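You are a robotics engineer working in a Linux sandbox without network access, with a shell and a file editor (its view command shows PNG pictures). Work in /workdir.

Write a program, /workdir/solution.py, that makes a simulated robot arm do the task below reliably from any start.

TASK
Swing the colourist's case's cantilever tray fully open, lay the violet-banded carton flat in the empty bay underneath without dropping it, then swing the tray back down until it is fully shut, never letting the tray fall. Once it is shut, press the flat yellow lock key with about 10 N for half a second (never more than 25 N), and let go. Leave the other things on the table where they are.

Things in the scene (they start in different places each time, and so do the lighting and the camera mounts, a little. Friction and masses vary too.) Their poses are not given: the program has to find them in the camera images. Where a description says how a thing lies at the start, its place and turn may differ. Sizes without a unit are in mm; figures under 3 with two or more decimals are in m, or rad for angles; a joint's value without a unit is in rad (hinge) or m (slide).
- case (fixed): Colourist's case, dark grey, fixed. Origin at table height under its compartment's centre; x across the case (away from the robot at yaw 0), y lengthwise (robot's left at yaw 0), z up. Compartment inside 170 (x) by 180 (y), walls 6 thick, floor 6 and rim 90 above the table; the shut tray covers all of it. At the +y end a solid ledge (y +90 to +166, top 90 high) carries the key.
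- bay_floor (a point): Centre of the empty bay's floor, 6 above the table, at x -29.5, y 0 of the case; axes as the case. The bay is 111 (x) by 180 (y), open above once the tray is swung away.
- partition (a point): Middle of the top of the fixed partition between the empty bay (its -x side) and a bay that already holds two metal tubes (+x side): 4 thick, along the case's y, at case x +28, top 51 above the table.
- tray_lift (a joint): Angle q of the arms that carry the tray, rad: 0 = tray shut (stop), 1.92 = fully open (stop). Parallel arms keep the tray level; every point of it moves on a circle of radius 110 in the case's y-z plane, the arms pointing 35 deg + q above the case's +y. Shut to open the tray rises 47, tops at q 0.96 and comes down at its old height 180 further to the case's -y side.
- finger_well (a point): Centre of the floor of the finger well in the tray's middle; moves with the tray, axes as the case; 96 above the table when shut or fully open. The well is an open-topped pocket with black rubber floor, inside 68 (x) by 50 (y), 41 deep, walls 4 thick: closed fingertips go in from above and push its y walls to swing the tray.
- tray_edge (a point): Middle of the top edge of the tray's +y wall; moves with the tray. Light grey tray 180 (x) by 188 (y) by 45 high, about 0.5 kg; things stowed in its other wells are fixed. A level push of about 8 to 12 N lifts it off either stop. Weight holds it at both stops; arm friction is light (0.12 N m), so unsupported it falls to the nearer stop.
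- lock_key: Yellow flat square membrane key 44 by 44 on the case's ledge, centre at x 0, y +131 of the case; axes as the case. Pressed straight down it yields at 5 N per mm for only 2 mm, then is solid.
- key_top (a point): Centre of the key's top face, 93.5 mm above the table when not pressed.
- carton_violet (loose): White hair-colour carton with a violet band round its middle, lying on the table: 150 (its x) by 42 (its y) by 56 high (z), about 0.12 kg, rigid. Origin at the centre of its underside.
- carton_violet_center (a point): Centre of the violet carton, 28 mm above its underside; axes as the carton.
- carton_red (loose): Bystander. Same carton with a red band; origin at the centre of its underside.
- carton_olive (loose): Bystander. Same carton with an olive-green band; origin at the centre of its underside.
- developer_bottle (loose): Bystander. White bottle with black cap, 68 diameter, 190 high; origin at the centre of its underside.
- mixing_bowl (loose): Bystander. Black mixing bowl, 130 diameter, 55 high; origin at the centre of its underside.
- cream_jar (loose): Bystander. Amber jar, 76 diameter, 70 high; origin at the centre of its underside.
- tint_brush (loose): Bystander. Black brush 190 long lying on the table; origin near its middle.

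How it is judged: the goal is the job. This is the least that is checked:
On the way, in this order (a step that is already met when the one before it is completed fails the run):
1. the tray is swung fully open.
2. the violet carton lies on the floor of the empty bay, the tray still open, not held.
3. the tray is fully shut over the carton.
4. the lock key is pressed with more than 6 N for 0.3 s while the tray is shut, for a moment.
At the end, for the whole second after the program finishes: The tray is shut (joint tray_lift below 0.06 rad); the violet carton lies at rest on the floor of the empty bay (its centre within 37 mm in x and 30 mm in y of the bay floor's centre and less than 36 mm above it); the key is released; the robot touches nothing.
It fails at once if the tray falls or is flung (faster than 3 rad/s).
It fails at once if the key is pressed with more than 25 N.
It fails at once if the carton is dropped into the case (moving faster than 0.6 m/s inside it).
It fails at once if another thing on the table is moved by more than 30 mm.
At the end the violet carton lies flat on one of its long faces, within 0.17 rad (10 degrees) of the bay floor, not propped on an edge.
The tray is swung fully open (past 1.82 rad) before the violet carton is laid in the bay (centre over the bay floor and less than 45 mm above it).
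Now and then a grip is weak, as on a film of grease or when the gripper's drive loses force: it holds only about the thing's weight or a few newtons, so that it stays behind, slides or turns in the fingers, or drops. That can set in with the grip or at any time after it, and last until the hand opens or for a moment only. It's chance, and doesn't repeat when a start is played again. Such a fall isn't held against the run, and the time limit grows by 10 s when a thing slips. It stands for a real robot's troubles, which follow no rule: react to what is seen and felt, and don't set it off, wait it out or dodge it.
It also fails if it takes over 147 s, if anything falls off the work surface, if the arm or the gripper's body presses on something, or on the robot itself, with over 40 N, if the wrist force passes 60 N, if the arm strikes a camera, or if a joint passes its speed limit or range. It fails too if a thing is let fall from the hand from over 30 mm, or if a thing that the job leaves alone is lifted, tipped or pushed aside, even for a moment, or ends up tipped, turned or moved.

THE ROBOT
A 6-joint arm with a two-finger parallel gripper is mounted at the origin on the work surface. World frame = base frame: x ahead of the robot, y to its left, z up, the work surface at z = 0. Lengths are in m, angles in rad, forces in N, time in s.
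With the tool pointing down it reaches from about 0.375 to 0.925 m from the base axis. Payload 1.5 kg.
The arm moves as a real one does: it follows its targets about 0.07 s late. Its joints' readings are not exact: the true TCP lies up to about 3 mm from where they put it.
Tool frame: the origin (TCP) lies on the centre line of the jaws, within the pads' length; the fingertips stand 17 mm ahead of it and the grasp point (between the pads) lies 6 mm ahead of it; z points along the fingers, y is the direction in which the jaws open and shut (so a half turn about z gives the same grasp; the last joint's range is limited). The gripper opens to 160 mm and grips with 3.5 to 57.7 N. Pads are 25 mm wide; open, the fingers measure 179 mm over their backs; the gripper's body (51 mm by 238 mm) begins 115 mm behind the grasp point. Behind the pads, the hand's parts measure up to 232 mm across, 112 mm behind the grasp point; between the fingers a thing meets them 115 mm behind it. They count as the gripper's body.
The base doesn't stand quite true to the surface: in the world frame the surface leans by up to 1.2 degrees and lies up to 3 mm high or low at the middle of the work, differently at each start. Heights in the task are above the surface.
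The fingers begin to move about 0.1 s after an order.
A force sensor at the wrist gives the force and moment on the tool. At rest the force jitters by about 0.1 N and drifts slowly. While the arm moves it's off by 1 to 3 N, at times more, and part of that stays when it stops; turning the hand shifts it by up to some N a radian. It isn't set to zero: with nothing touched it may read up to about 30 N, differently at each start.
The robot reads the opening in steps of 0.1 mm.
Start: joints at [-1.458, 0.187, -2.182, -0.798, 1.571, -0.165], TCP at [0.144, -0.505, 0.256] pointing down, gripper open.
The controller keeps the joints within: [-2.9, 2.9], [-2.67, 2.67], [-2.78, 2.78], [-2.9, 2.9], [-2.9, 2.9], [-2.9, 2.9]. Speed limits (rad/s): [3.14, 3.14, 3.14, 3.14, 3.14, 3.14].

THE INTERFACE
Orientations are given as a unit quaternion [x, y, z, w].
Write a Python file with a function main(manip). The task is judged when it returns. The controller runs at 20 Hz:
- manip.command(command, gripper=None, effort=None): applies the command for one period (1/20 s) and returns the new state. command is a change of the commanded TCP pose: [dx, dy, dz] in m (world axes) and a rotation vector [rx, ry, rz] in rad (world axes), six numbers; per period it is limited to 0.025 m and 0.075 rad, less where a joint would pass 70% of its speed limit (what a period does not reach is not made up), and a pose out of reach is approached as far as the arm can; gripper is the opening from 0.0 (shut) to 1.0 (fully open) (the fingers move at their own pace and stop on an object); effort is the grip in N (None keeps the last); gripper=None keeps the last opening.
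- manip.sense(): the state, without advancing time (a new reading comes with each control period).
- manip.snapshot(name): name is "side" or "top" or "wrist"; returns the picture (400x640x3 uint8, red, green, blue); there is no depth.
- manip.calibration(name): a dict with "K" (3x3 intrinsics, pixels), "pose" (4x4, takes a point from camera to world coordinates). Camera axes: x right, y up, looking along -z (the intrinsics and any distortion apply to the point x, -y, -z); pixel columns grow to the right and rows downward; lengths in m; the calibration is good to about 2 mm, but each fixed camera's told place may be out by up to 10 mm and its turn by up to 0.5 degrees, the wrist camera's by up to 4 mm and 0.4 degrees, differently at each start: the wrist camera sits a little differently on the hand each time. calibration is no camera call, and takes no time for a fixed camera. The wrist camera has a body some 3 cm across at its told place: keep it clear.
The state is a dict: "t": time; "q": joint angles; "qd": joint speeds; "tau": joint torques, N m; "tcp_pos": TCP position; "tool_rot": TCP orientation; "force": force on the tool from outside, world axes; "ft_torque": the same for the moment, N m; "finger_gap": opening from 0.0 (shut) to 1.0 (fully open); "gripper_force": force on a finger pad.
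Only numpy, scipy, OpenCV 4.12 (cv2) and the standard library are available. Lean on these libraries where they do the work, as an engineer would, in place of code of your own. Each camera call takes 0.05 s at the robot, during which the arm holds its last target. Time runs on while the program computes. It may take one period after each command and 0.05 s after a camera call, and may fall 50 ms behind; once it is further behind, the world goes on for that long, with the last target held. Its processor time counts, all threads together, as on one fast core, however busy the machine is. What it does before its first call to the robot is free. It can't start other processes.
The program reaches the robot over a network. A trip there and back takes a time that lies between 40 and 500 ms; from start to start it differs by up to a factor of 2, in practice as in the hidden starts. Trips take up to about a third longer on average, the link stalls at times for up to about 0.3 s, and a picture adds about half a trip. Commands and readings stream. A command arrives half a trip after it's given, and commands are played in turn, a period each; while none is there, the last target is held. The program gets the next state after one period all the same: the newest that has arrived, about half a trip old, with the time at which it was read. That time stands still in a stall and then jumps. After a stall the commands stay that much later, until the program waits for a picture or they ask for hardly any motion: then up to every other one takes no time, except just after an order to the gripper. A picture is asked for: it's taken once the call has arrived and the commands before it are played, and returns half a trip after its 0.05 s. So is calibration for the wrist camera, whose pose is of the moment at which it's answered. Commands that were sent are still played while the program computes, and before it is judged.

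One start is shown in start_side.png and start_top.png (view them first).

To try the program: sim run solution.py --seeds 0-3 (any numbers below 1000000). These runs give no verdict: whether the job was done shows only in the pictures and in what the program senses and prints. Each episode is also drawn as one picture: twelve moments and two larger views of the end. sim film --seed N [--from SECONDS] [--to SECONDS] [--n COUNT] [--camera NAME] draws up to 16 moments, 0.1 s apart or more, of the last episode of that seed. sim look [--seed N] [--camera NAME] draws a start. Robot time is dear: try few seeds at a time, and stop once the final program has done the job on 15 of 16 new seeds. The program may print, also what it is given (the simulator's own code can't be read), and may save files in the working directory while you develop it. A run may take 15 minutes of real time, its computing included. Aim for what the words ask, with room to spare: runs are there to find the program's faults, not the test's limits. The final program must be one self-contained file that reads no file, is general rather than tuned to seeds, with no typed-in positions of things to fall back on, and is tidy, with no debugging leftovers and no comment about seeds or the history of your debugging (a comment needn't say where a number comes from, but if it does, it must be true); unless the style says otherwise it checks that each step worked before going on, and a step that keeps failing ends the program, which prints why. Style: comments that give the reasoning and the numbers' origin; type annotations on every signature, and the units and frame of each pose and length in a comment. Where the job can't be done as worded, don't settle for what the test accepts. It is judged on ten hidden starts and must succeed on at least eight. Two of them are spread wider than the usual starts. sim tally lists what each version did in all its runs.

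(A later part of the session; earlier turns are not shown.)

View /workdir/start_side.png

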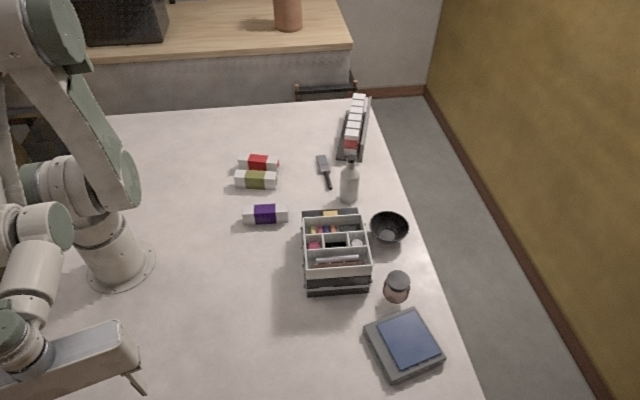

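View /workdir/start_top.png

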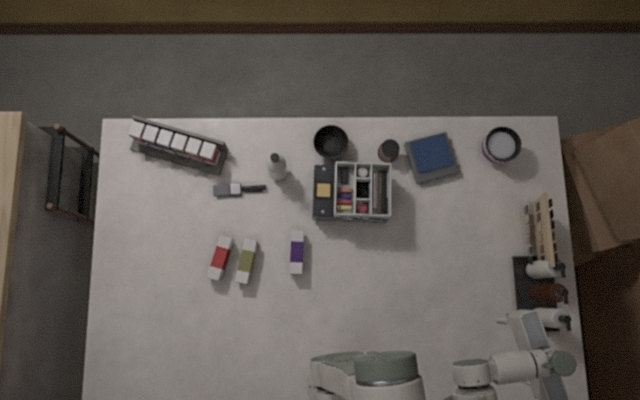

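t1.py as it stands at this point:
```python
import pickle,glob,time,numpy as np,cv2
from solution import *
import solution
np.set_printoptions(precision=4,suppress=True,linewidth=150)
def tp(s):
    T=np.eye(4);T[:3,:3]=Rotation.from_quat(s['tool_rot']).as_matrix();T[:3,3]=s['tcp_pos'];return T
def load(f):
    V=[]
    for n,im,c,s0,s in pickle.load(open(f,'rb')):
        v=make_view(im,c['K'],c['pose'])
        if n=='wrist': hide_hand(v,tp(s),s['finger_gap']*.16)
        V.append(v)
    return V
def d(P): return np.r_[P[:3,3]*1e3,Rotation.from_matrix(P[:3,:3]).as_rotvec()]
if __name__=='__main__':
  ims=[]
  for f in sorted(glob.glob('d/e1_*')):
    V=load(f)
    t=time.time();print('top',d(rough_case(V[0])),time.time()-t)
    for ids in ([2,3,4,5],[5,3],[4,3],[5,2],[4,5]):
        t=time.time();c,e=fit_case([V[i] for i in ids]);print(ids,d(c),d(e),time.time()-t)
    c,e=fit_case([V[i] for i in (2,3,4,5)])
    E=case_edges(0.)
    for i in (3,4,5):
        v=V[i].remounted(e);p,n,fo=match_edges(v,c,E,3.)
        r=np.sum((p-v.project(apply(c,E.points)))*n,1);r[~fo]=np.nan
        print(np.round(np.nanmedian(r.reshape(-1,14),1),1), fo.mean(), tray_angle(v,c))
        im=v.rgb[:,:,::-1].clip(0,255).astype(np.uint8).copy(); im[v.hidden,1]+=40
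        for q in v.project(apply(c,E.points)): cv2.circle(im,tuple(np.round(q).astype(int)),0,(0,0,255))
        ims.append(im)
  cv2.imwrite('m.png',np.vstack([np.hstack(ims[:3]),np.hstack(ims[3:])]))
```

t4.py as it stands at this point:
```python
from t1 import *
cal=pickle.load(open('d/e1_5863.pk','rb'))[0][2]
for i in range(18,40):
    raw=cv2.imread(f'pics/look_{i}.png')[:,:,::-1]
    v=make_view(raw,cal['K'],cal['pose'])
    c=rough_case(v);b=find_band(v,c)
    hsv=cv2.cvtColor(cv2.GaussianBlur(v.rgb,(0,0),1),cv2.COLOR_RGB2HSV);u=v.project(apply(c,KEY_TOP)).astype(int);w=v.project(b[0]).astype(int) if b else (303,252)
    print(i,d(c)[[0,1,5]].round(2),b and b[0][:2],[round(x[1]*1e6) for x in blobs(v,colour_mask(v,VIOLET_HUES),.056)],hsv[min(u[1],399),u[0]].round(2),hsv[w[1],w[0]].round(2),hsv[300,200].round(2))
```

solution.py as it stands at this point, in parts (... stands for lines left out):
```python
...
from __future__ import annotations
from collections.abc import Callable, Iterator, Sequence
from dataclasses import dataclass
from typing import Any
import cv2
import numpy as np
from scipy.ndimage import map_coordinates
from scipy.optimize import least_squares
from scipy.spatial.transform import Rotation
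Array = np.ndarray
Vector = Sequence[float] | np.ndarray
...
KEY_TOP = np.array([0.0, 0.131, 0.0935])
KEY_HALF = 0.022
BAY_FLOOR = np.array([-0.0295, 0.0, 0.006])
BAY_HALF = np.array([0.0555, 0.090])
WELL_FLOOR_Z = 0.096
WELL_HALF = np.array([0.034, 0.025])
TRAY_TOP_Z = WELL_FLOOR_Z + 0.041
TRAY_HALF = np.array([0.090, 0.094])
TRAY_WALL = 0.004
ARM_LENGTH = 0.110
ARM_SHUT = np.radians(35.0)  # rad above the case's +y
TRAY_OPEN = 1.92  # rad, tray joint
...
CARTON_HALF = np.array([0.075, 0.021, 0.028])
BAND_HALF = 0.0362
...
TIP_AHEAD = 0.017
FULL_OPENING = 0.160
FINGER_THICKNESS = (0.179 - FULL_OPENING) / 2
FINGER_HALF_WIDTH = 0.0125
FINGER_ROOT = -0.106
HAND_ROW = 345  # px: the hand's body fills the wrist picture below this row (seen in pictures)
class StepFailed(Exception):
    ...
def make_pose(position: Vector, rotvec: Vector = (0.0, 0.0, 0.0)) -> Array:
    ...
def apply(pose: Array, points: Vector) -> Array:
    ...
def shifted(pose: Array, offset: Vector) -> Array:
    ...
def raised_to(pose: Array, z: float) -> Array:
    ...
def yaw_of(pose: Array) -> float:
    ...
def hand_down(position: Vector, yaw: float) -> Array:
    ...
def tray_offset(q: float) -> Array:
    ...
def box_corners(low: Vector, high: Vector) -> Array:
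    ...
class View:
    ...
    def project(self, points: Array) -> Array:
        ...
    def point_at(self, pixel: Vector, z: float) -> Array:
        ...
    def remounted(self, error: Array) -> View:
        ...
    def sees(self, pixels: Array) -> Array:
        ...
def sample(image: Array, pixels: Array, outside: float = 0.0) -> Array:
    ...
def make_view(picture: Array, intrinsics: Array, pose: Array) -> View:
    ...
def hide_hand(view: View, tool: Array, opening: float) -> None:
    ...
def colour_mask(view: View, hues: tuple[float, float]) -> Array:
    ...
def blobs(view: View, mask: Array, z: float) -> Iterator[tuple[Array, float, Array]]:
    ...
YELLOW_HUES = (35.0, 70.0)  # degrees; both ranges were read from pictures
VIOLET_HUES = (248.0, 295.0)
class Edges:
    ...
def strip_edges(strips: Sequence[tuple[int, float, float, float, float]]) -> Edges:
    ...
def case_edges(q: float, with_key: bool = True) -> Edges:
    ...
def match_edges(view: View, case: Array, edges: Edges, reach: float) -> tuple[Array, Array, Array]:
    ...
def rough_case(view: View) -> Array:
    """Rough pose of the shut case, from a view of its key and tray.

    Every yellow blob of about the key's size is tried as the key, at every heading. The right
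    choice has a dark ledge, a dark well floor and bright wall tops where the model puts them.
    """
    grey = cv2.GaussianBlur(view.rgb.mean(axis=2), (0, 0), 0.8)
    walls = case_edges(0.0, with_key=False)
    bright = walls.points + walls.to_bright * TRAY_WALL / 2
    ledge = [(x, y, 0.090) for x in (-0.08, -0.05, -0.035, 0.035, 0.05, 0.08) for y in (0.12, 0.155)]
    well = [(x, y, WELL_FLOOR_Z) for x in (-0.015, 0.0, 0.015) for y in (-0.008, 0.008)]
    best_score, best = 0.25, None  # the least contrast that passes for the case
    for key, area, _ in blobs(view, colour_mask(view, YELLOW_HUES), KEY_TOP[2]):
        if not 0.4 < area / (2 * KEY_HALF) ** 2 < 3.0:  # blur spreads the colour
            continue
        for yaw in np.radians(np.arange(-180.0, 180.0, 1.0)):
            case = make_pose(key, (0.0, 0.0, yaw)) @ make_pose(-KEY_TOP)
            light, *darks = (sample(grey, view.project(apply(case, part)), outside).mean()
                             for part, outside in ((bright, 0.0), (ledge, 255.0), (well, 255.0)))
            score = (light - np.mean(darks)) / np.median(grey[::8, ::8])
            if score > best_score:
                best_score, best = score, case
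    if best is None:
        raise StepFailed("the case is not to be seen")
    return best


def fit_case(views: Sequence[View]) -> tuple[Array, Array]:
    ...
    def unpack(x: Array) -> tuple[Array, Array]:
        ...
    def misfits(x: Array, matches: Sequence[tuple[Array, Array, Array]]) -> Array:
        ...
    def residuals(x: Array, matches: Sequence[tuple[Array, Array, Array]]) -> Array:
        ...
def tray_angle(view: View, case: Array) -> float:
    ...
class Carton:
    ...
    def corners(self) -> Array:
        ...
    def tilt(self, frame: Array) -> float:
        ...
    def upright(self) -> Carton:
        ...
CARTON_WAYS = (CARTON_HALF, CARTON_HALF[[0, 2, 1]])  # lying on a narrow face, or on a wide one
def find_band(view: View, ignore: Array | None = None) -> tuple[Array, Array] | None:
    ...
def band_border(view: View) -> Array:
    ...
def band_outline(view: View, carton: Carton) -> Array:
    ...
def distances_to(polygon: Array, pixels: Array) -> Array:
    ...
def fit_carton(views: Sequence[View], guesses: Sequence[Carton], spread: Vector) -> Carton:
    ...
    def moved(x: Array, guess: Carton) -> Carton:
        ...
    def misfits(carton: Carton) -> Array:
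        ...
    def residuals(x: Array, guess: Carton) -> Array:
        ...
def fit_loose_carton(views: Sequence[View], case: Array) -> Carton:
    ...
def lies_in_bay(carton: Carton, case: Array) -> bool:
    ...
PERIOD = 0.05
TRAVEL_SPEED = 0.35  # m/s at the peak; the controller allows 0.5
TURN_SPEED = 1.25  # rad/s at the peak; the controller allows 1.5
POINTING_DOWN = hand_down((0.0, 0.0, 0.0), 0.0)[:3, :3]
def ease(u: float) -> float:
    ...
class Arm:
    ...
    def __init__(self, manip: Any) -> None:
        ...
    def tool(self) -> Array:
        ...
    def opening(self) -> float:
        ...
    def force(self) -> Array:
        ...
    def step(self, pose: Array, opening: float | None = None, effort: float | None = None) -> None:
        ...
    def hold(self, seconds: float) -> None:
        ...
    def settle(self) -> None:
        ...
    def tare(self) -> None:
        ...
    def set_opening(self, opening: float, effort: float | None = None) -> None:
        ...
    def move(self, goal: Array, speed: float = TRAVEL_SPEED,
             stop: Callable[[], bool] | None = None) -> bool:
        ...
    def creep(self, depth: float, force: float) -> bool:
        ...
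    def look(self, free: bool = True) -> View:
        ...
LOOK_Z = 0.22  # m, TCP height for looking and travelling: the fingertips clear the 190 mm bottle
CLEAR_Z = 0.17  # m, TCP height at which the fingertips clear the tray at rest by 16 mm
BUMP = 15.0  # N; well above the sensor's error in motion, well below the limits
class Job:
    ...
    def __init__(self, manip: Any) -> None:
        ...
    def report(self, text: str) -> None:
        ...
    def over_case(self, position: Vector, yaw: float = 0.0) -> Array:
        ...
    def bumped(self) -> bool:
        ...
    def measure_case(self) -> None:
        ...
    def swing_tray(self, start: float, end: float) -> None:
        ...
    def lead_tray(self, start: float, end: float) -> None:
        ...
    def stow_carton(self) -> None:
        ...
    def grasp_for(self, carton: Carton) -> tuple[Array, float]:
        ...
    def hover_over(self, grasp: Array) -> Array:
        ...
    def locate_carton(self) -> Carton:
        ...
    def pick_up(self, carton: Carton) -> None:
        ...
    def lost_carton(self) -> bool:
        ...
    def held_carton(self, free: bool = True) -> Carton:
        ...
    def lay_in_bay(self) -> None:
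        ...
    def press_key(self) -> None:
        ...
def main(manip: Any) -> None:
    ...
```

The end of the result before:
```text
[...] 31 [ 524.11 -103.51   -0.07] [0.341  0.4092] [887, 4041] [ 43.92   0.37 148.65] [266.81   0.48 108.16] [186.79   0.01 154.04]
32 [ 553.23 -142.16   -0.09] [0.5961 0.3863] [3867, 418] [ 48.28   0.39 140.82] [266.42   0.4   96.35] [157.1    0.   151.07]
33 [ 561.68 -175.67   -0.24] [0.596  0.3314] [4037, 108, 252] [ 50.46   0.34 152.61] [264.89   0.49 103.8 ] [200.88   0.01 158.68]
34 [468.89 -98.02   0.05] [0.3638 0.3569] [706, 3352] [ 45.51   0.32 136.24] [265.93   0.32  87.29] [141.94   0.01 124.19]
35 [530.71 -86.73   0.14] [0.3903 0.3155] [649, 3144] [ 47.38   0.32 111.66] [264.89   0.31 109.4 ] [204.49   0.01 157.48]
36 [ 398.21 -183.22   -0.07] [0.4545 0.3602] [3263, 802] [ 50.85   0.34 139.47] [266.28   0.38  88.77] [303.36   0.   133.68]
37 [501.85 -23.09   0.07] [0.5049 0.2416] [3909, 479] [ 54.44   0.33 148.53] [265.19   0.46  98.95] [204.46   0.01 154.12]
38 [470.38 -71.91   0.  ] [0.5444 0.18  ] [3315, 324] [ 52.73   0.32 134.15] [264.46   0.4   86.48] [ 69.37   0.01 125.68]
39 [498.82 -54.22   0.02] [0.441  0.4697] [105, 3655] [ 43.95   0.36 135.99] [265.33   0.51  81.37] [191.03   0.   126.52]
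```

```bash
cd /workdir; python3 - <<'E'
s=open('solution.py').read()
a=s.index('    bright = walls.points');b=s.index('    if best is None:')
s=s[:a]+'''    tops = walls.points + walls.to_bright * TRAY_WALL / 2
    beside = walls.points - walls.to_bright * 0.008
    ledge = [(x, y, 0.090) for x in (-0.08, -0.05, -0.035, 0.035, 0.05, 0.08) for y in (0.12, 0.155)]
    well = [(x, y, WELL_FLOOR_Z) for x in (-0.015, 0.0, 0.015) for y in (-0.008, 0.008)]
    table = np.median(grey[::8, ::8])
    best_score, best = 0.3, None  # the least contrast that passes for the case
    for key, area, _ in blobs(view, colour_mask(view, YELLOW_HUES), KEY_TOP[2]):
        if not 0.4 < area / (2 * KEY_HALF) ** 2 < 3.0:  # blur spreads the colour
            continue
        for yaw in np.radians(np.arange(-180.0, 180.0, 1.0)):
            case = make_pose(key, (0.0, 0.0, yaw)) @ make_pose(-KEY_TOP)
            light, near, *darks = (sample(grey, view.project(apply(case, part)), table).mean()
                                   for part in (tops, beside, ledge, well))
            score = (2.0 * (light - near) + min(light, table) - max(darks)) / table
            if score > best_score:
                best_score, best = score, case
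'''+s[b:]
open('solution.py','w').write(s)
open('sd.py','w').write(s.replace("    if best is None:","    print('score',round(best_score,2),end=' ')\n    if best is None:"))
E
sed 's/from t1 import \*/from t1 import *\nfrom sd import rough_case/; s/range(18,40)/list(range(1,9))+list(range(10,40))/' t4.py > t5.py; python3 t5.py | cut -c1-80; python3 -W ignore t1.py | grep '^\[5, 3'
cat > wrap.py <<'E'

# ---- dev recorder
import pickle as _pk
_main=main
class _Rec:
    def __init__(s,m): s.m=m; s.log=[]; s.pics=[]
    def command(s,c,gripper=None,effort=None):
        st=s.m.command(c,gripper=gripper,effort=effort); s.log.append((np.array(c),gripper,st)); return st
    def sense(s): return s.m.sense()
    def calibration(s,n):
        c=s.m.calibration(n); s.pics.append(('cal',n,c,s.m.sense())); return c
    def snapshot(s,n):
        p=s.m.snapshot(n); s.pics.append(('pic',n,p,s.m.sense())); return p
def main(m):
    r=_Rec(m)
    try: _main(r)
    finally:
        tag=abs(int(r.pics[0][3]['force'][0]*1000)); print('tag',tag)
        _pk.dump((r.log,r.pics),open(f'd/r_{tag}.pk','wb'))
E
cat solution.py wrap.py > dev.py
```

```bash
cd /workdir; sim run dev.py --seeds 2
```

```text
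score 1.31 1 [609.7  -45.48   0.17] [0.5402 0.2532] [728, 3874] [ 55.09   0.34 1
score 1.38 2 [521.31 -65.88  -0.12] [0.5386 0.3625] [3863, 473] [ 46.01   0.39 1
score 1.34 3 [475.7  -85.79  -0.17] [0.4374 0.4096] [291, 3476] [ 42.7    0.36 1
score 1.23 4 [ 522.6  -128.12   -0.28] [0.5455 0.2915] [3403] [ 48.71   0.37 111
score 1.4 5 [517.3    7.88  -0.05] [0.4191 0.4057] [3523] [ 44.14   0.37 149.15]
score 0.99 6 [629.05   9.63  -0.12] [0.5186 0.3043] [738, 3443] [ 49.2    0.33 1
score 1.3 7 [ 481.28 -142.46   -0.21] [0.4259 0.2575] [280, 105, 3780] [ 48.36  
score 1.16 8 [632.28  -3.06  -0.26] [0.437  0.2758] [222, 3934] [ 51.97   0.3  1
score 1.17 10 [552.74 -90.86  -0.23] [0.4624 0.2692] [683, 3364] [ 57.57   0.31 
score 1.33 11 [488.69  -2.15  -0.26] [0.3933 0.3582] [857, 3603] [ 55.63   0.33 
score 1.34 12 [614.38  12.99  -0.12] [0.4183 0.1533] [881, 3733] [ 49.88   0.38 
score 1.03 13 [470.91 -33.47  -0.12] [0.4438 0.2895] [3319, 105] [ 47.18   0.34 
score 1.22 14 [ 510.89 -157.99   -0.17] [0.4579 0.1419] [861, 3576] [ 44.76   0.
score 0.93 15 [ 574.36 -112.68   -0.24] [0.4881 0.4261] [713, 3127] [ 52.36   0.
score 1.34 16 [554.88 -77.25  -0.16] [0.5118 0.1932] [215, 3527] [ 51.06   0.33 
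score 1.17 17 [540.13 -26.79  -0.17] [0.3864 0.4065] [465, 3187] [ 47.28   0.36 
score 0.75 18 [ 480.44 -104.82   -0.05] [0.4553 0.1406] [3457] [ 54.45   0.32 14
score 1.1 19 [535.66 -20.91   0.17] [0.4469 0.2558] [3183] [ 45.52   0.33 138.03
score 1.14 20 [ 562.08 -181.07   -0.03] [0.5158 0.2811] [886, 3854] [ 46.79   0.
score 1.04 21 [603.34 -51.02  -0.07] [0.3575 0.3468] [718, 3300] [ 41.24   0.32 
score 1.35 22 [503.53 -63.74   0.05] [0.5809 0.3656] [4344, 175, 175] [ 45.43   
score 1.21 23 [501.92 -39.19  -0.09] [0.406  0.2861] [316, 3709] [ 47.05   0.34 
score 1.15 24 [599.65 -14.96  -0.17] [0.4272 0.2555] [427, 109, 3621] [ 49.66   
score 0.98 25 [ 546.8  -169.46   -0.05] [0.3543 0.3609] [107, 3173] [ 45.21   0.
score 1.06 26 [591.12 -80.11   0.02] [0.4815 0.335 ] [883, 3165] [ 57.41   0.33 
score 1.16 27 [ 587.91 -171.13   -0.12] [0.4261 0.3462] [896, 3748] [ 50.35   0.
score 1.3 28 [ 399.94 -138.05   -0.24] [0.579  0.1379] [3597, 102] [ 39.63   0.3
score 1.43 29 [ 472.74 -195.8    -0.16] [0.5115 0.2306] [3445, 279] [ 51.85   0.
score 1.22 30 [ 538.85 -146.      0.02] [0.5723 0.3383] [3085, 332, 213] [ 53.22
score 1.35 31 [ 521.84 -103.33   -0.09] [0.341  0.4092] [887, 4041] [ 43.92   0.
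score 1.42 32 [ 553.23 -142.16   -0.09] [0.5961 0.3863] [3867, 418] [ 48.28   0.
score 1.35 33 [ 561.68 -175.67   -0.24] [0.596  0.3314] [4037, 108, 252] [ 50.46
score 1.06 34 [468.89 -98.02   0.05] [0.3638 0.3569] [706, 3352] [ 45.51   0.32 
score 0.9 35 [530.71 -86.73   0.14] [0.3903 0.3155] [649, 3144] [ 47.38   0.32 1
score 1.01 36 [ 395.93 -183.04   -0.09] [0.4545 0.3602] [3263, 802] [ 50.85   0.
score 1.41 37 [501.85 -23.09   0.07] [0.5049 0.2416] [3909, 479] [ 54.44   0.33 
score 1.13 38 [470.38 -71.91   0.  ] [0.5444 0.18  ] [3315, 324] [ 52.73   0.32 
score 1.3 39 [498.82 -54.22   0.02] [0.441  0.4697] [105, 3655] [ 43.95   0.36 1
[5, 3] [520.3665 -84.2859  -2.8888   0.0094  -0.0047  -0.1562] [-0.9308  2.0231  1.1629  0.0036  0.0039  0.0004] 0.3574976921081543
[5, 3] [620.0577 -62.1234   0.453   -0.0019   0.0132   0.1926] [ 1.7079  1.7096  0.2343  0.003  -0.0014  0.    ] 0.3727986812591553
```

```text
seed 2: ran (71.73 s, 1.07 s of it while the program computed)
  peaks (forces smoothed over 0.04 s; joint_speed as a share of its limit): {'wrist_N': 22.53, 'joint_speed': 0.39}
  printed:
       8.7 s  case at [ 0.5208 -0.0838 -0.0028], heading -0.156
      20.1 s  tray at 1.93 rad
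      28.6 s  carton at [0.5577 0.3454 0.0313], heading 1.898, tilt 0.014, half [0.075 0.021 0.028]
      35.7 s  held [ 0.0005  0.     -0.0001] [ 0.004 -0.017 -0.002] 0.0420
      39.2 s  held [ 0.0003  0.0001 -0.0003] [ 0.003 -0.012 -0.002] 0.0420
      44.6 s  touch True 0.0000
      45.6 s  held [ 0.0002  0.0002 -0.0004] [ 0.008 -0.024 -0.003] 0.0420
      45.6 s  True [-10.2307671    2.47240791  21.62635875]
      48.5 s  laid [0.00192888 0.00079308 0.02617964] 0.015314974174368773
      61.5 s  tray at 0.00 rad
      67.7 s  key -3.09 -2.16 [-5.53042513  0.17657556  8.68403937]
      68.5 s  key -3.49 -2.37 [-7.16324357  0.45665948 11.29634019]
      69.2 s  key -3.89 -2.42 [-10.53388354   0.39209935  16.40593324]
      69.8 s  done
    tag 475
seed 2 drawn, picture: /workdir/pics/film_4_2.png
1 run
```

View /workdir/pics/film_4_2.png

```bash
cd /workdir; cat > lg.py <<'E'
import pickle,sys,numpy as np,cv2
np.set_printoptions(precision=1,suppress=True,linewidth=170,floatmode='fixed')
log,pics=pickle.load(open(f'd/r_{sys.argv[1]}.pk','rb'))
if len(sys.argv)==2:
    im=[cv2.putText(p[2][:,:,::-1].copy(),f"{p[3]['t']:.1f}",(5,25),0,.9,(0,255,255),2) for p in pics if p[0]=='pic']
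    while len(im)%4: im.append(im[0]*0)
    cv2.imwrite('m.png',cv2.resize(np.vstack([np.hstack(im[i:i+4]) for i in range(0,len(im),4)]),None,fx=.75,fy=.75,interpolation=cv2.INTER_AREA))
else:
    a,b,k=float(sys.argv[2]),float(sys.argv[3]),int(sys.argv[4]);f0=None;cum=np.zeros(3)
    for i,(c,g,s) in enumerate(log):
        if a<=s['t']<=b:
            cum+=c[:3]
            if f0 is None:f0=s['force']
            if i%k==0: print(f"{s['t']:.2f}",cum*1e3,s['tcp_pos']*1e3,s['force']-f0,f"{s['finger_gap']*160:.1f} {s['gripper_force']:.1f}")
E
python3 lg.py 475; python3 lg.py 475 11.3 19.5 3; echo;python3 lg.py 475 42.5 47 1; echo; python3 lg.py 475 64.5 70 1
```

View /workdir/m.png

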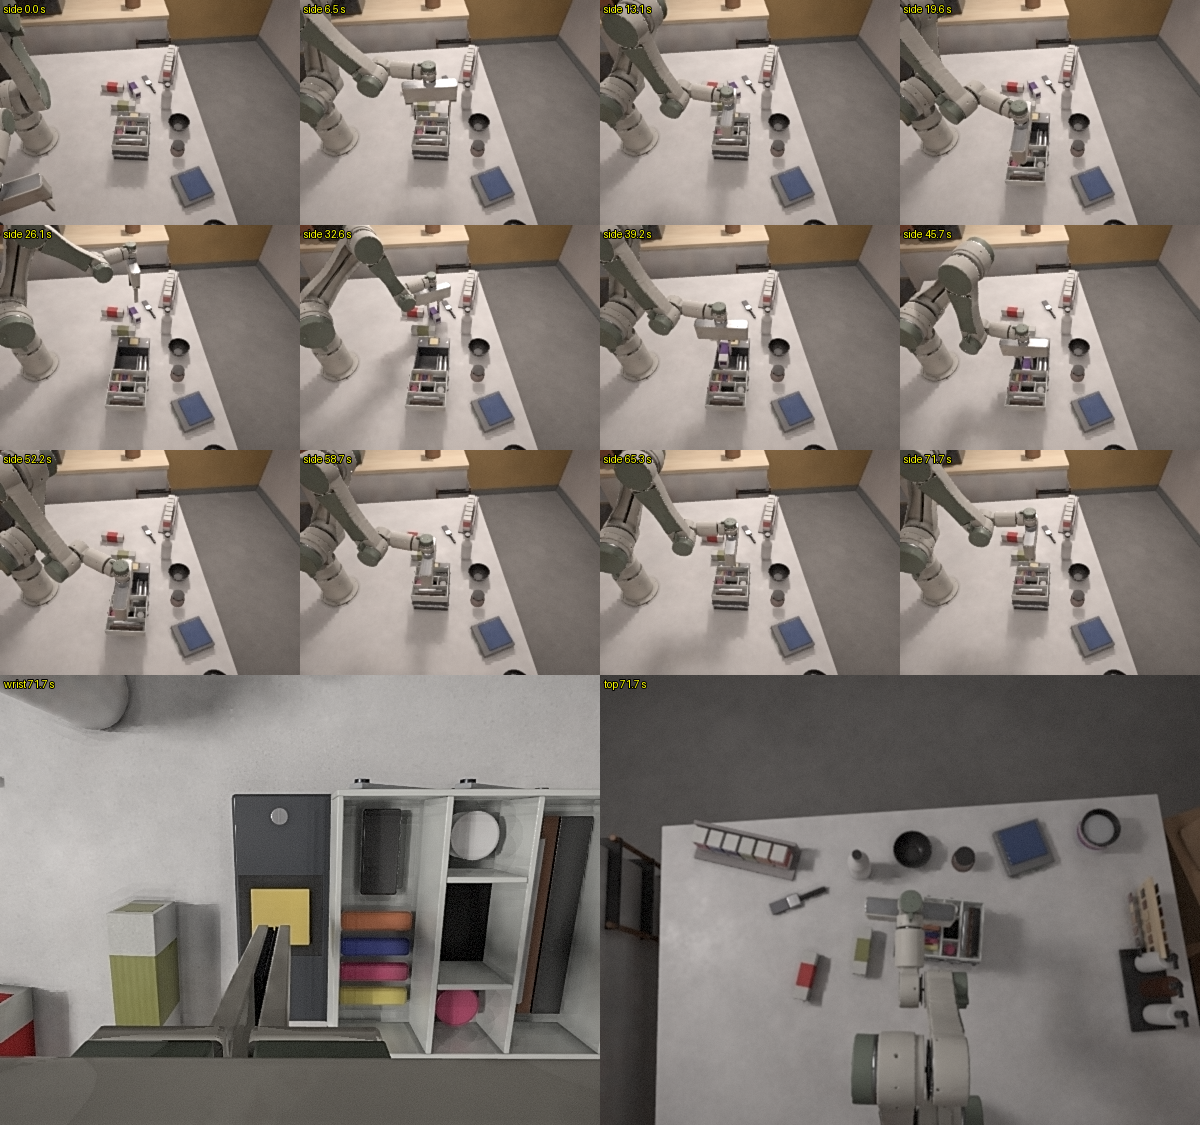

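```text
11.35 [ 0.0  0.1 -5.8] [519.7 -85.7 166.0] [ 0.1 -0.2 -0.1] 0.4 0.0
11.54 [  0.1   0.2 -14.2] [519.9 -85.6 160.2] [ 0.3 -0.3  0.2] 0.4 0.0
11.68 [  0.1   0.2 -21.0] [519.9 -85.6 153.8] [-0.2 -0.2 -0.4] 0.4 0.0
11.85 [  0.2   0.3 -25.5] [519.8 -85.4 143.7] [ 0.6 -0.4  0.0] 0.4 0.0
11.99 [  0.2   0.3 -27.6] [520.1 -85.4 136.2] [ 0.0 -0.2  0.3] 0.4 0.0
12.14 [  0.2   0.3 -27.9] [519.9 -85.3 128.3] [ 0.2  0.1 -0.8] 0.4 0.0
12.29 [  0.2   0.3 -27.8] [520.0 -85.2 122.5] [ 0.2 -0.2 -0.5] 0.4 0.0
12.44 [  0.2   0.2 -27.0] [520.0 -85.2 119.3] [ 0.4 -0.2 -0.4] 0.4 0.0
12.60 [  0.1  -0.2 -25.4] [520.1 -85.2 118.4] [ 0.1 -0.2 -0.4] 0.4 0.0
12.74 [ -0.0  -0.8 -23.0] [520.2 -85.2 118.4] [ 0.2 -0.0 -0.2] 0.4 0.0
12.82 [ -0.2  -1.7 -20.1] [520.2 -85.2 118.4] [ 0.2 -0.1 -0.0] 0.4 0.0
13.01 [ -0.4  -3.1 -16.8] [520.0 -85.2 118.7] [ 0.2 -0.0 -0.4] 1.2 0.0
13.18 [ -0.7  -5.0 -13.6] [519.6 -85.0 120.5] [ 0.2 -0.3 -0.6] 5.1 0.0
13.34 [ -1.1  -7.3 -10.4] [519.3 -85.5 123.1] [ 0.2 -0.1 -0.6] 10.5 0.0
13.50 [ -1.6 -10.3  -7.2] [519.5 -87.1 126.6] [ 0.3 -0.1 -0.4] 16.7 0.0
13.63 [ -2.2 -14.0  -3.6] [519.3 -88.6 129.6] [ 0.3 -0.2 -0.3] 21.7 0.0
13.72 [ -2.9 -18.4   0.4] [519.2 -88.7 131.2] [ 1.1  2.0 -1.9] 24.0 1.2
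13.93 [ -3.7 -23.6   4.5] [518.7 -89.5 135.3] [ 1.4  7.6 -1.3] 27.5 3.7
14.07 [ -4.7 -29.5   8.6] [518.4 -91.6 138.3] [0.8 8.5 0.1] 27.9 4.3
14.23 [ -5.8 -36.3  12.6] [517.8 -95.2 142.4] [-0.4 10.0  1.7] 27.9 4.8
14.31 [ -7.0 -43.8  16.3] [517.5 -97.1 144.3] [-0.4 10.8  2.4] 27.9 5.2
14.54 [ -8.3 -51.9  19.6] [ 516.5 -104.0  150.9] [-3.6 13.0  6.7] 27.9 6.4
14.69 [ -9.7 -60.7  22.3] [ 515.9 -109.5  155.2] [-3.7 14.1  9.8] 27.8 6.9
14.78 [-11.2 -70.0  24.3] [ 515.9 -114.1  158.0] [-1.9 11.5  8.3] 27.9 5.6
14.90 [-12.7 -79.6  25.5] [ 515.4 -121.5  161.8] [0.1 8.6 6.7] 27.9 4.4
15.15 [-14.2 -89.3  25.8] [ 513.0 -136.8  167.6] [1.5 5.1 4.0] 27.9 2.6
15.30 [-15.8 -99.1  25.3] [ 510.9 -146.6  169.8] [1.5 3.7 2.9] 27.9 1.9
15.43 [ -17.3 -108.6   23.8] [ 508.7 -155.6  170.7] [1.3 2.7 2.0] 27.9 1.4
15.59 [ -18.7 -117.8   21.6] [ 506.6 -166.1  171.5] [0.9 1.9 1.3] 28.0 1.0
15.64 [ -20.1 -126.6   18.7] [ 506.1 -169.4  171.8] [1.2 1.5 0.4] 28.0 0.8
15.85 [ -21.3 -134.7   15.2] [ 503.7 -183.1  171.7] [-0.2  1.5  0.2] 28.0 0.5
16.03 [ -22.5 -142.1   11.2] [ 502.0 -194.7  169.8] [0.3 0.2 0.3] 28.0 0.3
16.18 [ -23.5 -148.7    7.1] [ 500.7 -203.8  167.5] [-0.1  0.2 -0.3] 28.0 0.1
16.31 [ -24.4 -154.5    2.8] [ 499.7 -211.1  165.1] [0.3 0.2 0.3] 28.0 0.0
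16.44 [ -25.2 -159.6   -1.4] [ 498.5 -218.6  162.1] [-0.1 -0.8 -1.0] 28.0 0.4
16.64 [ -25.8 -163.9   -5.5] [ 496.9 -228.4  156.8] [-0.6 -1.0 -0.8] 28.0 0.5
16.79 [ -26.4 -167.5   -9.2] [ 496.0 -234.9  152.7] [-0.8 -1.5 -1.1] 28.0 0.6
16.92 [ -26.8 -170.4  -12.5] [ 495.3 -239.8  149.1] [-0.6 -1.8 -0.5] 28.0 0.7
17.09 [ -27.2 -172.7  -15.8] [ 494.5 -245.7  144.3] [-0.8 -1.3 -1.2] 28.0 0.8
17.19 [ -27.4 -174.5  -19.0] [ 493.9 -248.4  141.7] [-0.3 -3.0 -2.1] 28.0 1.1
17.29 [ -27.6 -175.8  -22.3] [ 494.1 -249.9  140.4] [-0.8 -1.1 -0.8] 28.0 0.9
17.54 [ -27.8 -176.7  -25.3] [ 493.2 -255.6  134.3] [-0.0 -2.1 -1.6] 28.0 1.1
17.62 [ -27.8 -177.3  -27.7] [ 493.0 -257.0  132.5] [-0.1 -2.5 -1.4] 27.8 1.1
17.79 [ -27.9 -177.6  -29.3] [ 492.6 -259.2  128.9] [-0.2 -2.4 -2.0] 26.2 1.2
17.99 [ -27.9 -177.7  -30.1] [ 493.1 -260.2  124.6] [0.3 0.3 0.1] 21.0 0.0
18.13 [ -27.9 -177.7  -30.2] [ 492.7 -261.4  121.7] [ 0.2  0.2 -0.2] 15.8 0.0
18.25 [ -27.9 -177.7  -30.2] [ 492.5 -262.3  119.6] [0.3 0.2 0.0] 11.3 0.0
18.39 [ -27.9 -177.7  -28.5] [ 492.4 -262.9  117.7] [ 0.1  0.0 -0.4] 6.1 0.0
18.60 [ -27.9 -177.7  -11.5] [ 492.4 -263.4  116.4] [ 0.2  0.1 -0.4] 1.3 0.0
18.75 [ -27.9 -177.7   21.8] [ 492.2 -263.3  116.1] [ 0.2 -0.0 -0.3] 0.4 0.0
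18.89 [ -27.9 -177.7   55.1] [ 492.1 -263.3  116.1] [ 0.1  0.1 -0.1] 0.4 0.0
18.97 [ -27.9 -177.7   72.2] [ 492.1 -263.2  116.0] [ 0.2  0.3 -0.2] 0.4 0.0
19.18 [ -27.9 -177.7   73.9] [ 489.3 -261.3  124.5] [-0.2  0.2 -2.4] 0.4 0.0
19.33 [ -27.9 -177.7   73.9] [ 490.2 -261.9  155.7] [-0.1 -0.2 -1.1] 0.4 0.0

42.52 [ 0.0  0.0 -0.3] [491.9 -78.4  38.6] [0.0 0.0 0.0] 42.0 15.0
42.57 [ 0.0  0.0 -0.5] [491.9 -78.4  38.6] [-0.2 -0.0  0.0] 42.0 15.0
42.61 [ 0.0  0.0 -0.8] [491.9 -78.4  38.6] [ 0.0 -0.2 -0.1] 42.0 15.0
42.66 [ 0.0  0.0 -1.0] [491.8 -78.3  38.5] [-0.2 -0.1 -0.1] 42.0 15.0
42.71 [ 0.0  0.0 -1.1] [491.8 -78.3  38.5] [-0.1 -0.1  0.0] 42.0 15.0
42.74 [ 0.0  0.0 -1.1] [491.8 -78.3  38.5] [-0.1  0.1 -0.0] 42.0 15.0
42.79 [ 0.0  0.0 -1.2] [491.8 -78.3  38.4] [-0.1  0.0 -0.0] 42.0 15.0
42.84 [ 0.0  0.0 -1.2] [491.8 -78.3  38.4] [-0.1  0.1  0.1] 42.0 15.0
42.90 [ 0.0  0.0 -1.2] [491.8 -78.3  38.3] [ 0.0 -0.0 -0.0] 42.0 15.0
42.95 [ 0.0  0.0 -1.3] [491.7 -78.3  38.0] [ 0.0 -0.2 -0.0] 42.0 15.0
43.02 [ 0.0  0.0 -1.6] [491.5 -78.2  37.5] [-0.0 -0.2 -0.3] 42.0 15.0
43.07 [ 0.0  0.0 -1.8] [491.4 -78.2  37.3] [-0.4 -0.1 -0.1] 42.0 15.0
43.12 [ 0.0  0.0 -2.1] [491.4 -78.2  37.1] [-0.1  0.1  0.1] 42.0 15.0
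43.17 [ 0.0  0.0 -2.3] [491.4 -78.2  36.8] [-0.1 -0.2  0.2] 42.0 15.0
43.22 [ 0.0  0.0 -2.6] [491.3 -78.2  36.5] [-0.0  0.1 -0.3] 42.0 15.0
43.27 [ 0.0  0.0 -2.8] [491.3 -78.2  36.5] [-0.1  0.1 -0.2] 42.0 15.0
43.32 [ 0.0  0.0 -3.1] [491.4 -78.2  36.5] [-0.1 -0.1 -0.1] 42.0 15.0
43.37 [ 0.0  0.0 -3.1] [491.5 -78.2  36.6] [-0.1  0.0 -0.3] 42.0 15.0
43.42 [ 0.0  0.0 -3.1] [491.6 -78.2  36.6] [-0.0  0.1 -0.2] 42.0 15.0
43.47 [ 0.0  0.0 -3.1] [491.6 -78.3  36.6] [-0.1 -0.0 -0.1] 42.0 15.0
43.52 [ 0.0  0.0 -3.1] [491.6 -78.3  36.6] [-0.3  0.1  0.0] 42.0 15.0
43.54 [ 0.0  0.0 -3.1] [491.7 -78.3  36.5] [-0.1 -0.1  0.0] 42.0 15.0
43.59 [ 0.0  0.0 -3.1] [491.7 -78.2  36.3] [-0.1  0.0  0.0] 42.0 15.0
43.64 [ 0.0  0.0 -3.3] [491.7 -78.2  36.0] [-0.1  0.0 -0.1] 42.0 15.0
43.72 [ 0.0  0.0 -3.6] [491.6 -78.2  35.5] [-0.1  0.1 -0.0] 42.0 15.0
43.77 [ 0.0  0.0 -3.8] [491.6 -78.2  35.2] [-0.1  0.0 -0.1] 42.0 15.0
43.80 [ 0.0  0.0 -4.1] [491.6 -78.2  35.1] [ 0.0  0.2 -0.2] 42.0 15.0
43.80 [ 0.0  0.0 -4.3] [491.6 -78.2  35.1] [ 0.0  0.2 -0.2] 42.0 15.0
43.80 [ 0.0  0.0 -4.6] [491.6 -78.2  35.1] [ 0.0  0.2 -0.2] 42.0 15.0
43.80 [ 0.0  0.0 -4.6] [491.6 -78.2  35.1] [ 0.0  0.2 -0.2] 42.0 15.0
44.01 [ 0.0  0.0 -4.6] [491.6 -78.2  34.6] [ 0.0 -0.1 -0.1] 42.0 15.0
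44.06 [ 0.0  0.0 -4.8] [491.6 -78.2  34.6] [-0.1  0.1 -0.0] 42.0 15.0
44.12 [ 0.0  0.0 -5.0] [491.6 -78.2  34.6] [ 0.0 -0.1 -0.2] 42.0 15.0
44.17 [ 0.0  0.0 -5.1] [491.6 -78.1  34.6] [ 0.0  0.0 -0.3] 42.0 15.0
44.20 [ 0.0  0.0 -5.1] [491.6 -78.2  34.6] [ 0.0 -0.1 -0.2] 42.0 15.0
44.21 [ 0.0  0.0 -5.1] [491.6 -78.2  34.6] [ 0.0 -0.1 -0.3] 42.0 15.0
44.26 [ 0.0  0.0 -5.1] [491.6 -78.1  34.6] [-0.0  0.0 -0.3] 42.0 15.0
44.31 [ 0.0  0.0 -5.1] [491.7 -78.2  34.6] [-0.2 -0.0 -0.1] 42.0 15.0
44.40 [ 0.0  0.0 -5.1] [491.8 -78.2  34.3] [-0.1  0.1 -0.1] 42.0 15.0
44.45 [ 0.0  0.0 -5.3] [491.8 -78.2  34.1] [-0.7 -0.2  1.3] 42.0 15.0
44.52 [ 0.0  0.0 -5.5] [491.8 -78.3  33.8] [-1.4 -0.6  2.6] 42.0 15.0
44.57 [ 0.0  0.0 -5.8] [491.8 -78.4  33.6] [-0.9 -0.7  2.6] 42.0 15.0
44.61 [ 0.0  0.0 -6.0] [491.8 -78.4  33.5] [-1.1 -1.0  2.8] 42.0 15.0
44.66 [ 0.0  0.0 -6.0] [491.9 -78.5  33.4] [-2.0 -0.4  4.7] 42.0 15.0
44.71 [ 0.0  0.0 -6.0] [491.9 -78.5  33.4] [-4.4  0.4 10.0] 42.0 15.0
44.74 [ 0.0  0.0 -6.0] [491.8 -78.5  33.4] [-4.5  0.5 10.4] 42.0 15.0
44.79 [ 0.0  0.0 -6.0] [491.9 -78.5  33.4] [-4.8  0.7 11.1] 42.0 15.0
44.84 [ 0.0  0.0 -6.0] [491.8 -78.5  33.4] [-4.9  0.5 10.8] 42.0 15.0
45.82 [ 0.0  0.0 -6.0] [491.9 -78.5  33.2] [-10.2   2.8  21.4] 42.0 15.0
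45.89 [ 0.0  0.0 -6.0] [491.9 -78.5  33.2] [-10.2   2.6  21.1] 42.0 15.0
45.94 [ 0.0  0.0 -6.0] [491.9 -78.5  33.2] [-10.3   2.8  21.4] 42.0 15.0
45.98 [ 0.0  0.0 -6.0] [491.9 -78.5  33.2] [-10.5   2.7  21.4] 42.0 15.0
46.03 [ 0.0  0.0 -6.0] [491.9 -78.5  33.2] [-10.4   2.7  21.4] 42.0 15.0
46.08 [ 0.0  0.0 -6.0] [491.9 -78.5  33.2] [-10.3   2.7  21.3] 42.0 15.0
46.09 [ 0.0  0.0 -6.0] [491.9 -78.5  33.2] [-10.4   2.7  21.3] 42.0 15.0
46.13 [ 0.0  0.0 -6.0] [491.9 -78.5  33.2] [-10.4   2.9  21.4] 42.0 15.0
46.18 [ 0.0  0.0 -6.0] [491.9 -78.5  33.2] [-10.3   2.7  21.3] 42.0 15.0
46.26 [ 0.0  0.0 -6.0] [491.9 -78.5  33.2] [-10.3   2.6  21.5] 42.0 15.0
46.31 [ 0.0  0.0 -5.5] [491.9 -78.5  33.2] [-10.3   2.8  21.3] 42.0 15.0
46.36 [ 0.0  0.0 -4.3] [492.2 -78.2  32.7] [-0.3  0.5  0.3] 43.4 0.0
46.44 [ 0.0  0.0 -2.1] [492.2 -78.4  32.3] [-1.2 -0.4  1.9] 53.0 0.0
46.49 [0.0 0.0 1.2] [492.5 -78.2  32.2] [0.6 0.4 1.6] 54.9 0.0
46.50 [0.0 0.0 5.6] [492.5 -78.2  32.2] [0.5 0.3 1.5] 55.2 0.0
46.55 [ 0.0  0.0 11.2] [492.1 -78.3  32.1] [-0.5 -0.1  1.2] 55.7 0.0
46.60 [ 0.0  0.0 17.9] [492.2 -78.2  32.0] [0.2 0.1 1.1] 55.9 0.0
46.68 [ 0.0  0.0 25.6] [492.1 -78.2  31.9] [-0.1  0.2  1.2] 55.9 0.0
46.73 [ 0.0  0.0 34.2] [492.0 -78.2  31.9] [-0.1  0.1  1.2] 56.0 0.0
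46.78 [ 0.0  0.0 43.4] [492.0 -78.1  31.9] [-0.2  0.2  1.2] 56.0 0.0
46.83 [ 0.0  0.0 53.1] [491.9 -78.2  31.8] [-0.3 -0.0  1.3] 56.0 0.0
46.88 [ 0.0  0.0 63.0] [491.5 -78.1  31.6] [-0.2 -0.0  0.7] 56.0 0.0
46.91 [ 0.0  0.0 72.9] [491.3 -78.0  31.9] [-0.3 -0.0  0.5] 56.0 0.0
46.92 [ 0.0  0.0 82.6] [491.3 -78.0  32.0] [-0.1  0.0  0.2] 56.0 0.0
46.97 [ 0.0  0.0 91.8] [491.5 -78.1  33.7] [-0.3 -0.3  0.7] 56.0 0.0

64.53 [ 0.0  0.0 -0.0] [541.1  43.9 116.6] [0.0 0.0 0.0] 0.4 0.0
64.58 [ 0.0  0.0 -0.0] [541.1  43.9 116.6] [0.1 0.1 0.0] 0.4 0.0
64.63 [ 0.0  0.0 -0.0] [541.1  43.9 116.6] [ 0.1  0.1 -0.0] 0.4 0.0
64.67 [ 0.0  0.0 -0.0] [541.1  44.0 116.6] [0.1 0.0 0.1] 0.4 0.0
64.72 [ 0.0  0.0 -0.0] [541.1  44.0 116.6] [0.3 0.1 0.0] 0.4 0.0
64.77 [ 0.0  0.0 -0.0] [541.0  44.0 116.5] [0.1 0.2 0.2] 0.4 0.0
64.81 [ 0.0  0.0 -0.1] [541.0  44.0 116.2] [0.2 0.2 0.1] 0.4 0.0
64.86 [ 0.0  0.0 -0.4] [540.9  44.0 115.8] [0.2 0.1 0.1] 0.4 0.0
64.91 [ 0.0  0.0 -0.6] [540.9  44.0 115.4] [ 0.2 -0.1  0.1] 0.4 0.0
64.97 [ 0.0  0.0 -0.9] [540.8  44.0 114.8] [-0.0 -0.2 -0.1] 0.4 0.0
65.03 [ 0.0  0.0 -1.1] [540.7  44.0 114.6] [ 0.1 -0.0 -0.1] 0.4 0.0
65.08 [ 0.0  0.0 -1.4] [540.7  44.0 114.5] [ 0.3 -0.0 -0.3] 0.4 0.0
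65.12 [ 0.0  0.0 -1.6] [540.8  44.0 114.6] [ 0.1 -0.1 -0.2] 0.4 0.0
65.17 [ 0.0  0.0 -1.9] [540.8  44.0 114.6] [ 0.3 -0.1  0.1] 0.4 0.0
65.21 [ 0.0  0.0 -2.0] [540.8  44.0 114.6] [0.2 0.1 0.1] 0.4 0.0
65.21 [ 0.0  0.0 -2.0] [540.8  44.0 114.6] [0.2 0.1 0.1] 0.4 0.0
65.26 [ 0.0  0.0 -2.0] [540.8  44.0 114.6] [ 0.2  0.0 -0.0] 0.4 0.0
65.31 [ 0.0  0.0 -2.0] [540.8  44.0 114.5] [0.0 0.1 0.1] 0.4 0.0
65.42 [ 0.0  0.0 -2.1] [540.9  44.0 114.2] [0.1 0.0 0.1] 0.4 0.0
65.47 [ 0.0  0.0 -2.3] [540.9  44.0 113.9] [ 0.0 -0.1 -0.1] 0.4 0.0
65.51 [ 0.0  0.0 -2.6] [540.8  44.0 113.7] [-0.0  0.0 -0.1] 0.4 0.0
65.56 [ 0.0  0.0 -2.8] [540.8  44.0 113.4] [-0.1 -0.1 -0.0] 0.4 0.0
65.61 [ 0.0  0.0 -3.1] [540.7  44.0 113.1] [ 0.1 -0.1  0.1] 0.4 0.0
65.67 [ 0.0  0.0 -3.3] [540.8  44.0 112.8] [ 0.0 -0.1  0.1] 0.4 0.0
65.72 [ 0.0  0.0 -3.6] [540.8  44.0 112.6] [ 0.2  0.2 -0.2] 0.4 0.0
65.76 [ 0.0  0.0 -3.8] [540.7  44.0 112.4] [ 0.3 -0.0 -0.1] 0.4 0.0
65.80 [ 0.0  0.0 -4.1] [540.7  44.0 112.3] [-0.0  0.1 -0.1] 0.4 0.0
65.85 [ 0.0  0.0 -4.3] [540.7  44.0 112.3] [ 0.3 -0.0 -0.0] 0.4 0.0
65.89 [ 0.0  0.0 -4.3] [540.8  44.0 112.4] [ 0.1 -0.0  0.1] 0.4 0.0
65.93 [ 0.0  0.0 -4.3] [540.8  44.0 112.4] [ 0.1 -0.0 -0.2] 0.4 0.0
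65.98 [ 0.0  0.0 -4.3] [540.8  44.0 112.4] [ 0.1  0.2 -0.2] 0.4 0.0
66.08 [ 0.0  0.0 -4.3] [541.0  44.0 112.1] [ 0.2 -0.1 -0.2] 0.4 0.0
66.12 [ 0.0  0.0 -4.5] [540.9  44.0 111.7] [ 0.2  0.1 -0.1] 0.4 0.0
66.17 [ 0.0  0.0 -4.7] [540.8  44.0 111.4] [ 0.1  0.1 -0.1] 0.4 0.0
66.22 [ 0.0  0.0 -5.0] [540.7  44.0 111.1] [ 0.2  0.2 -0.1] 0.4 0.0
66.27 [ 0.0  0.0 -5.2] [540.7  44.0 110.9] [ 0.3  0.0 -0.2] 0.4 0.0
66.32 [ 0.0  0.0 -5.5] [540.8  44.0 110.6] [ 0.2  0.2 -0.0] 0.4 0.0
66.37 [ 0.0  0.0 -5.7] [540.8  44.0 110.4] [ 0.1  0.0 -0.1] 0.4 0.0
66.42 [ 0.0  0.0 -6.0] [540.8  44.0 110.2] [ 0.2 -0.1 -0.2] 0.4 0.0
66.47 [ 0.0  0.0 -6.2] [540.7  44.0 110.0] [ 0.1 -0.0  0.0] 0.4 0.0
66.53 [ 0.0  0.0 -6.5] [540.7  44.0 110.1] [0.1 0.1 0.2] 0.4 0.0
66.57 [ 0.0  0.0 -6.5] [540.7  44.0 110.1] [0.4 0.0 0.1] 0.4 0.0
66.60 [ 0.0  0.0 -6.5] [540.7  44.0 110.1] [ 0.2  0.2 -0.0] 0.4 0.0
66.65 [ 0.0  0.0 -6.5] [540.8  44.0 110.1] [ 0.1 -0.1 -0.0] 0.4 0.0
66.70 [ 0.0  0.0 -6.5] [541.0  44.0 110.1] [0.1 0.1 0.3] 0.4 0.0
66.75 [ 0.0  0.0 -6.5] [540.9  44.0 109.8] [0.2 0.1 0.0] 0.4 0.0
66.80 [ 0.0  0.0 -6.8] [540.8  44.0 109.4] [0.1 0.2 0.3] 0.4 0.0
66.87 [ 0.0  0.0 -7.0] [540.8  44.0 109.0] [-0.0  0.0 -0.1] 0.4 0.1
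66.92 [ 0.0  0.0 -7.3] [540.8  44.0 108.8] [-0.7 -0.0  1.1] 0.4 0.6
66.97 [ 0.0  0.0 -7.5] [540.8  44.0 108.6] [-1.4 -0.1  2.1] 0.4 1.0
67.03 [ 0.0  0.0 -7.5] [540.8  44.0 108.3] [-2.0  0.2  3.2] 0.4 1.6
67.08 [ 0.0  0.0 -7.5] [540.8  44.0 108.2] [-2.4  0.3  3.8] 0.4 2.0
67.12 [ 0.0  0.0 -7.5] [540.8  44.0 108.1] [-2.5  0.3  4.4] 0.4 2.1
67.17 [ 0.0  0.0 -7.5] [540.8  44.0 108.1] [-2.6  0.3  4.1] 0.4 2.1
67.79 [ 0.0  0.0 -7.9] [540.8  44.0 107.2] [-5.4  0.4  8.5] 0.4 4.3
67.83 [ 0.0  0.0 -7.9] [540.8  44.0 107.2] [-5.4  0.4  8.7] 0.4 4.3
67.88 [ 0.0  0.0 -7.9] [540.8  44.0 107.2] [-5.5  0.4  8.7] 0.4 4.3
67.92 [ 0.0  0.0 -7.9] [540.8  44.0 107.2] [-5.4  0.4  8.6] 0.4 4.3
67.97 [ 0.0  0.0 -7.9] [540.8  44.0 107.2] [-5.3  0.2  8.4] 0.4 4.3
68.58 [ 0.0  0.0 -8.3] [540.8  44.0 107.0] [-6.9  0.4 11.3] 0.4 5.6
68.62 [ 0.0  0.0 -8.3] [540.8  44.0 107.0] [-7.0  0.5 11.2] 0.4 5.6
68.67 [ 0.0  0.0 -8.3] [540.8  44.0 107.0] [-7.0  0.5 11.1] 0.4 5.6
68.72 [ 0.0  0.0 -8.3] [540.8  44.0 107.0] [-7.0  0.5 11.1] 0.4 5.6
68.75 [ 0.0  0.0 -8.3] [540.8  44.0 107.0] [-7.1  0.4 11.2] 0.4 5.6
69.32 [ 0.0  0.0 -8.1] [540.8  44.0 107.0] [-10.4   0.3  16.2] 0.4 8.2
69.37 [ 0.0  0.0 -6.5] [540.8  44.0 107.0] [-10.4   0.4  16.5] 0.4 8.2
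69.42 [ 0.0  0.0 -2.9] [540.8  44.0 107.0] [-10.4   0.5  16.4] 0.4 8.2
69.42 [0.0 0.0 2.9] [540.8  44.0 107.0] [-10.4   0.5  16.4] 0.4 8.2
69.46 [ 0.0  0.0 10.5] [540.8  44.0 107.0] [-10.4   0.5  16.4] 0.4 8.2
69.51 [ 0.0  0.0 19.3] [540.8  44.0 107.0] [-10.4   0.5  16.3] 0.4 8.2
69.55 [ 0.0  0.0 28.6] [540.8  44.0 107.0] [-10.3   0.6  16.3] 0.4 8.2
69.59 [ 0.0  0.0 37.4] [540.8  44.0 107.0] [-10.4   0.4  16.3] 0.4 8.2
69.64 [ 0.0  0.0 45.0] [540.8  44.0 107.0] [-10.3   0.6  16.4] 0.4 8.2
69.75 [ 0.0  0.0 50.7] [540.8  44.0 107.0] [-10.4   0.6  16.5] 0.4 8.2
69.80 [ 0.0  0.0 54.3] [540.8  44.0 107.0] [-10.3   0.5  16.4] 0.4 8.2
69.83 [ 0.0  0.0 55.9] [540.8  44.0 107.0] [-9.6  0.5 15.4] 0.4 7.8
69.83 [ 0.0  0.0 56.2] [540.8  44.0 107.0] [-9.6  0.5 15.4] 0.4 7.8
```

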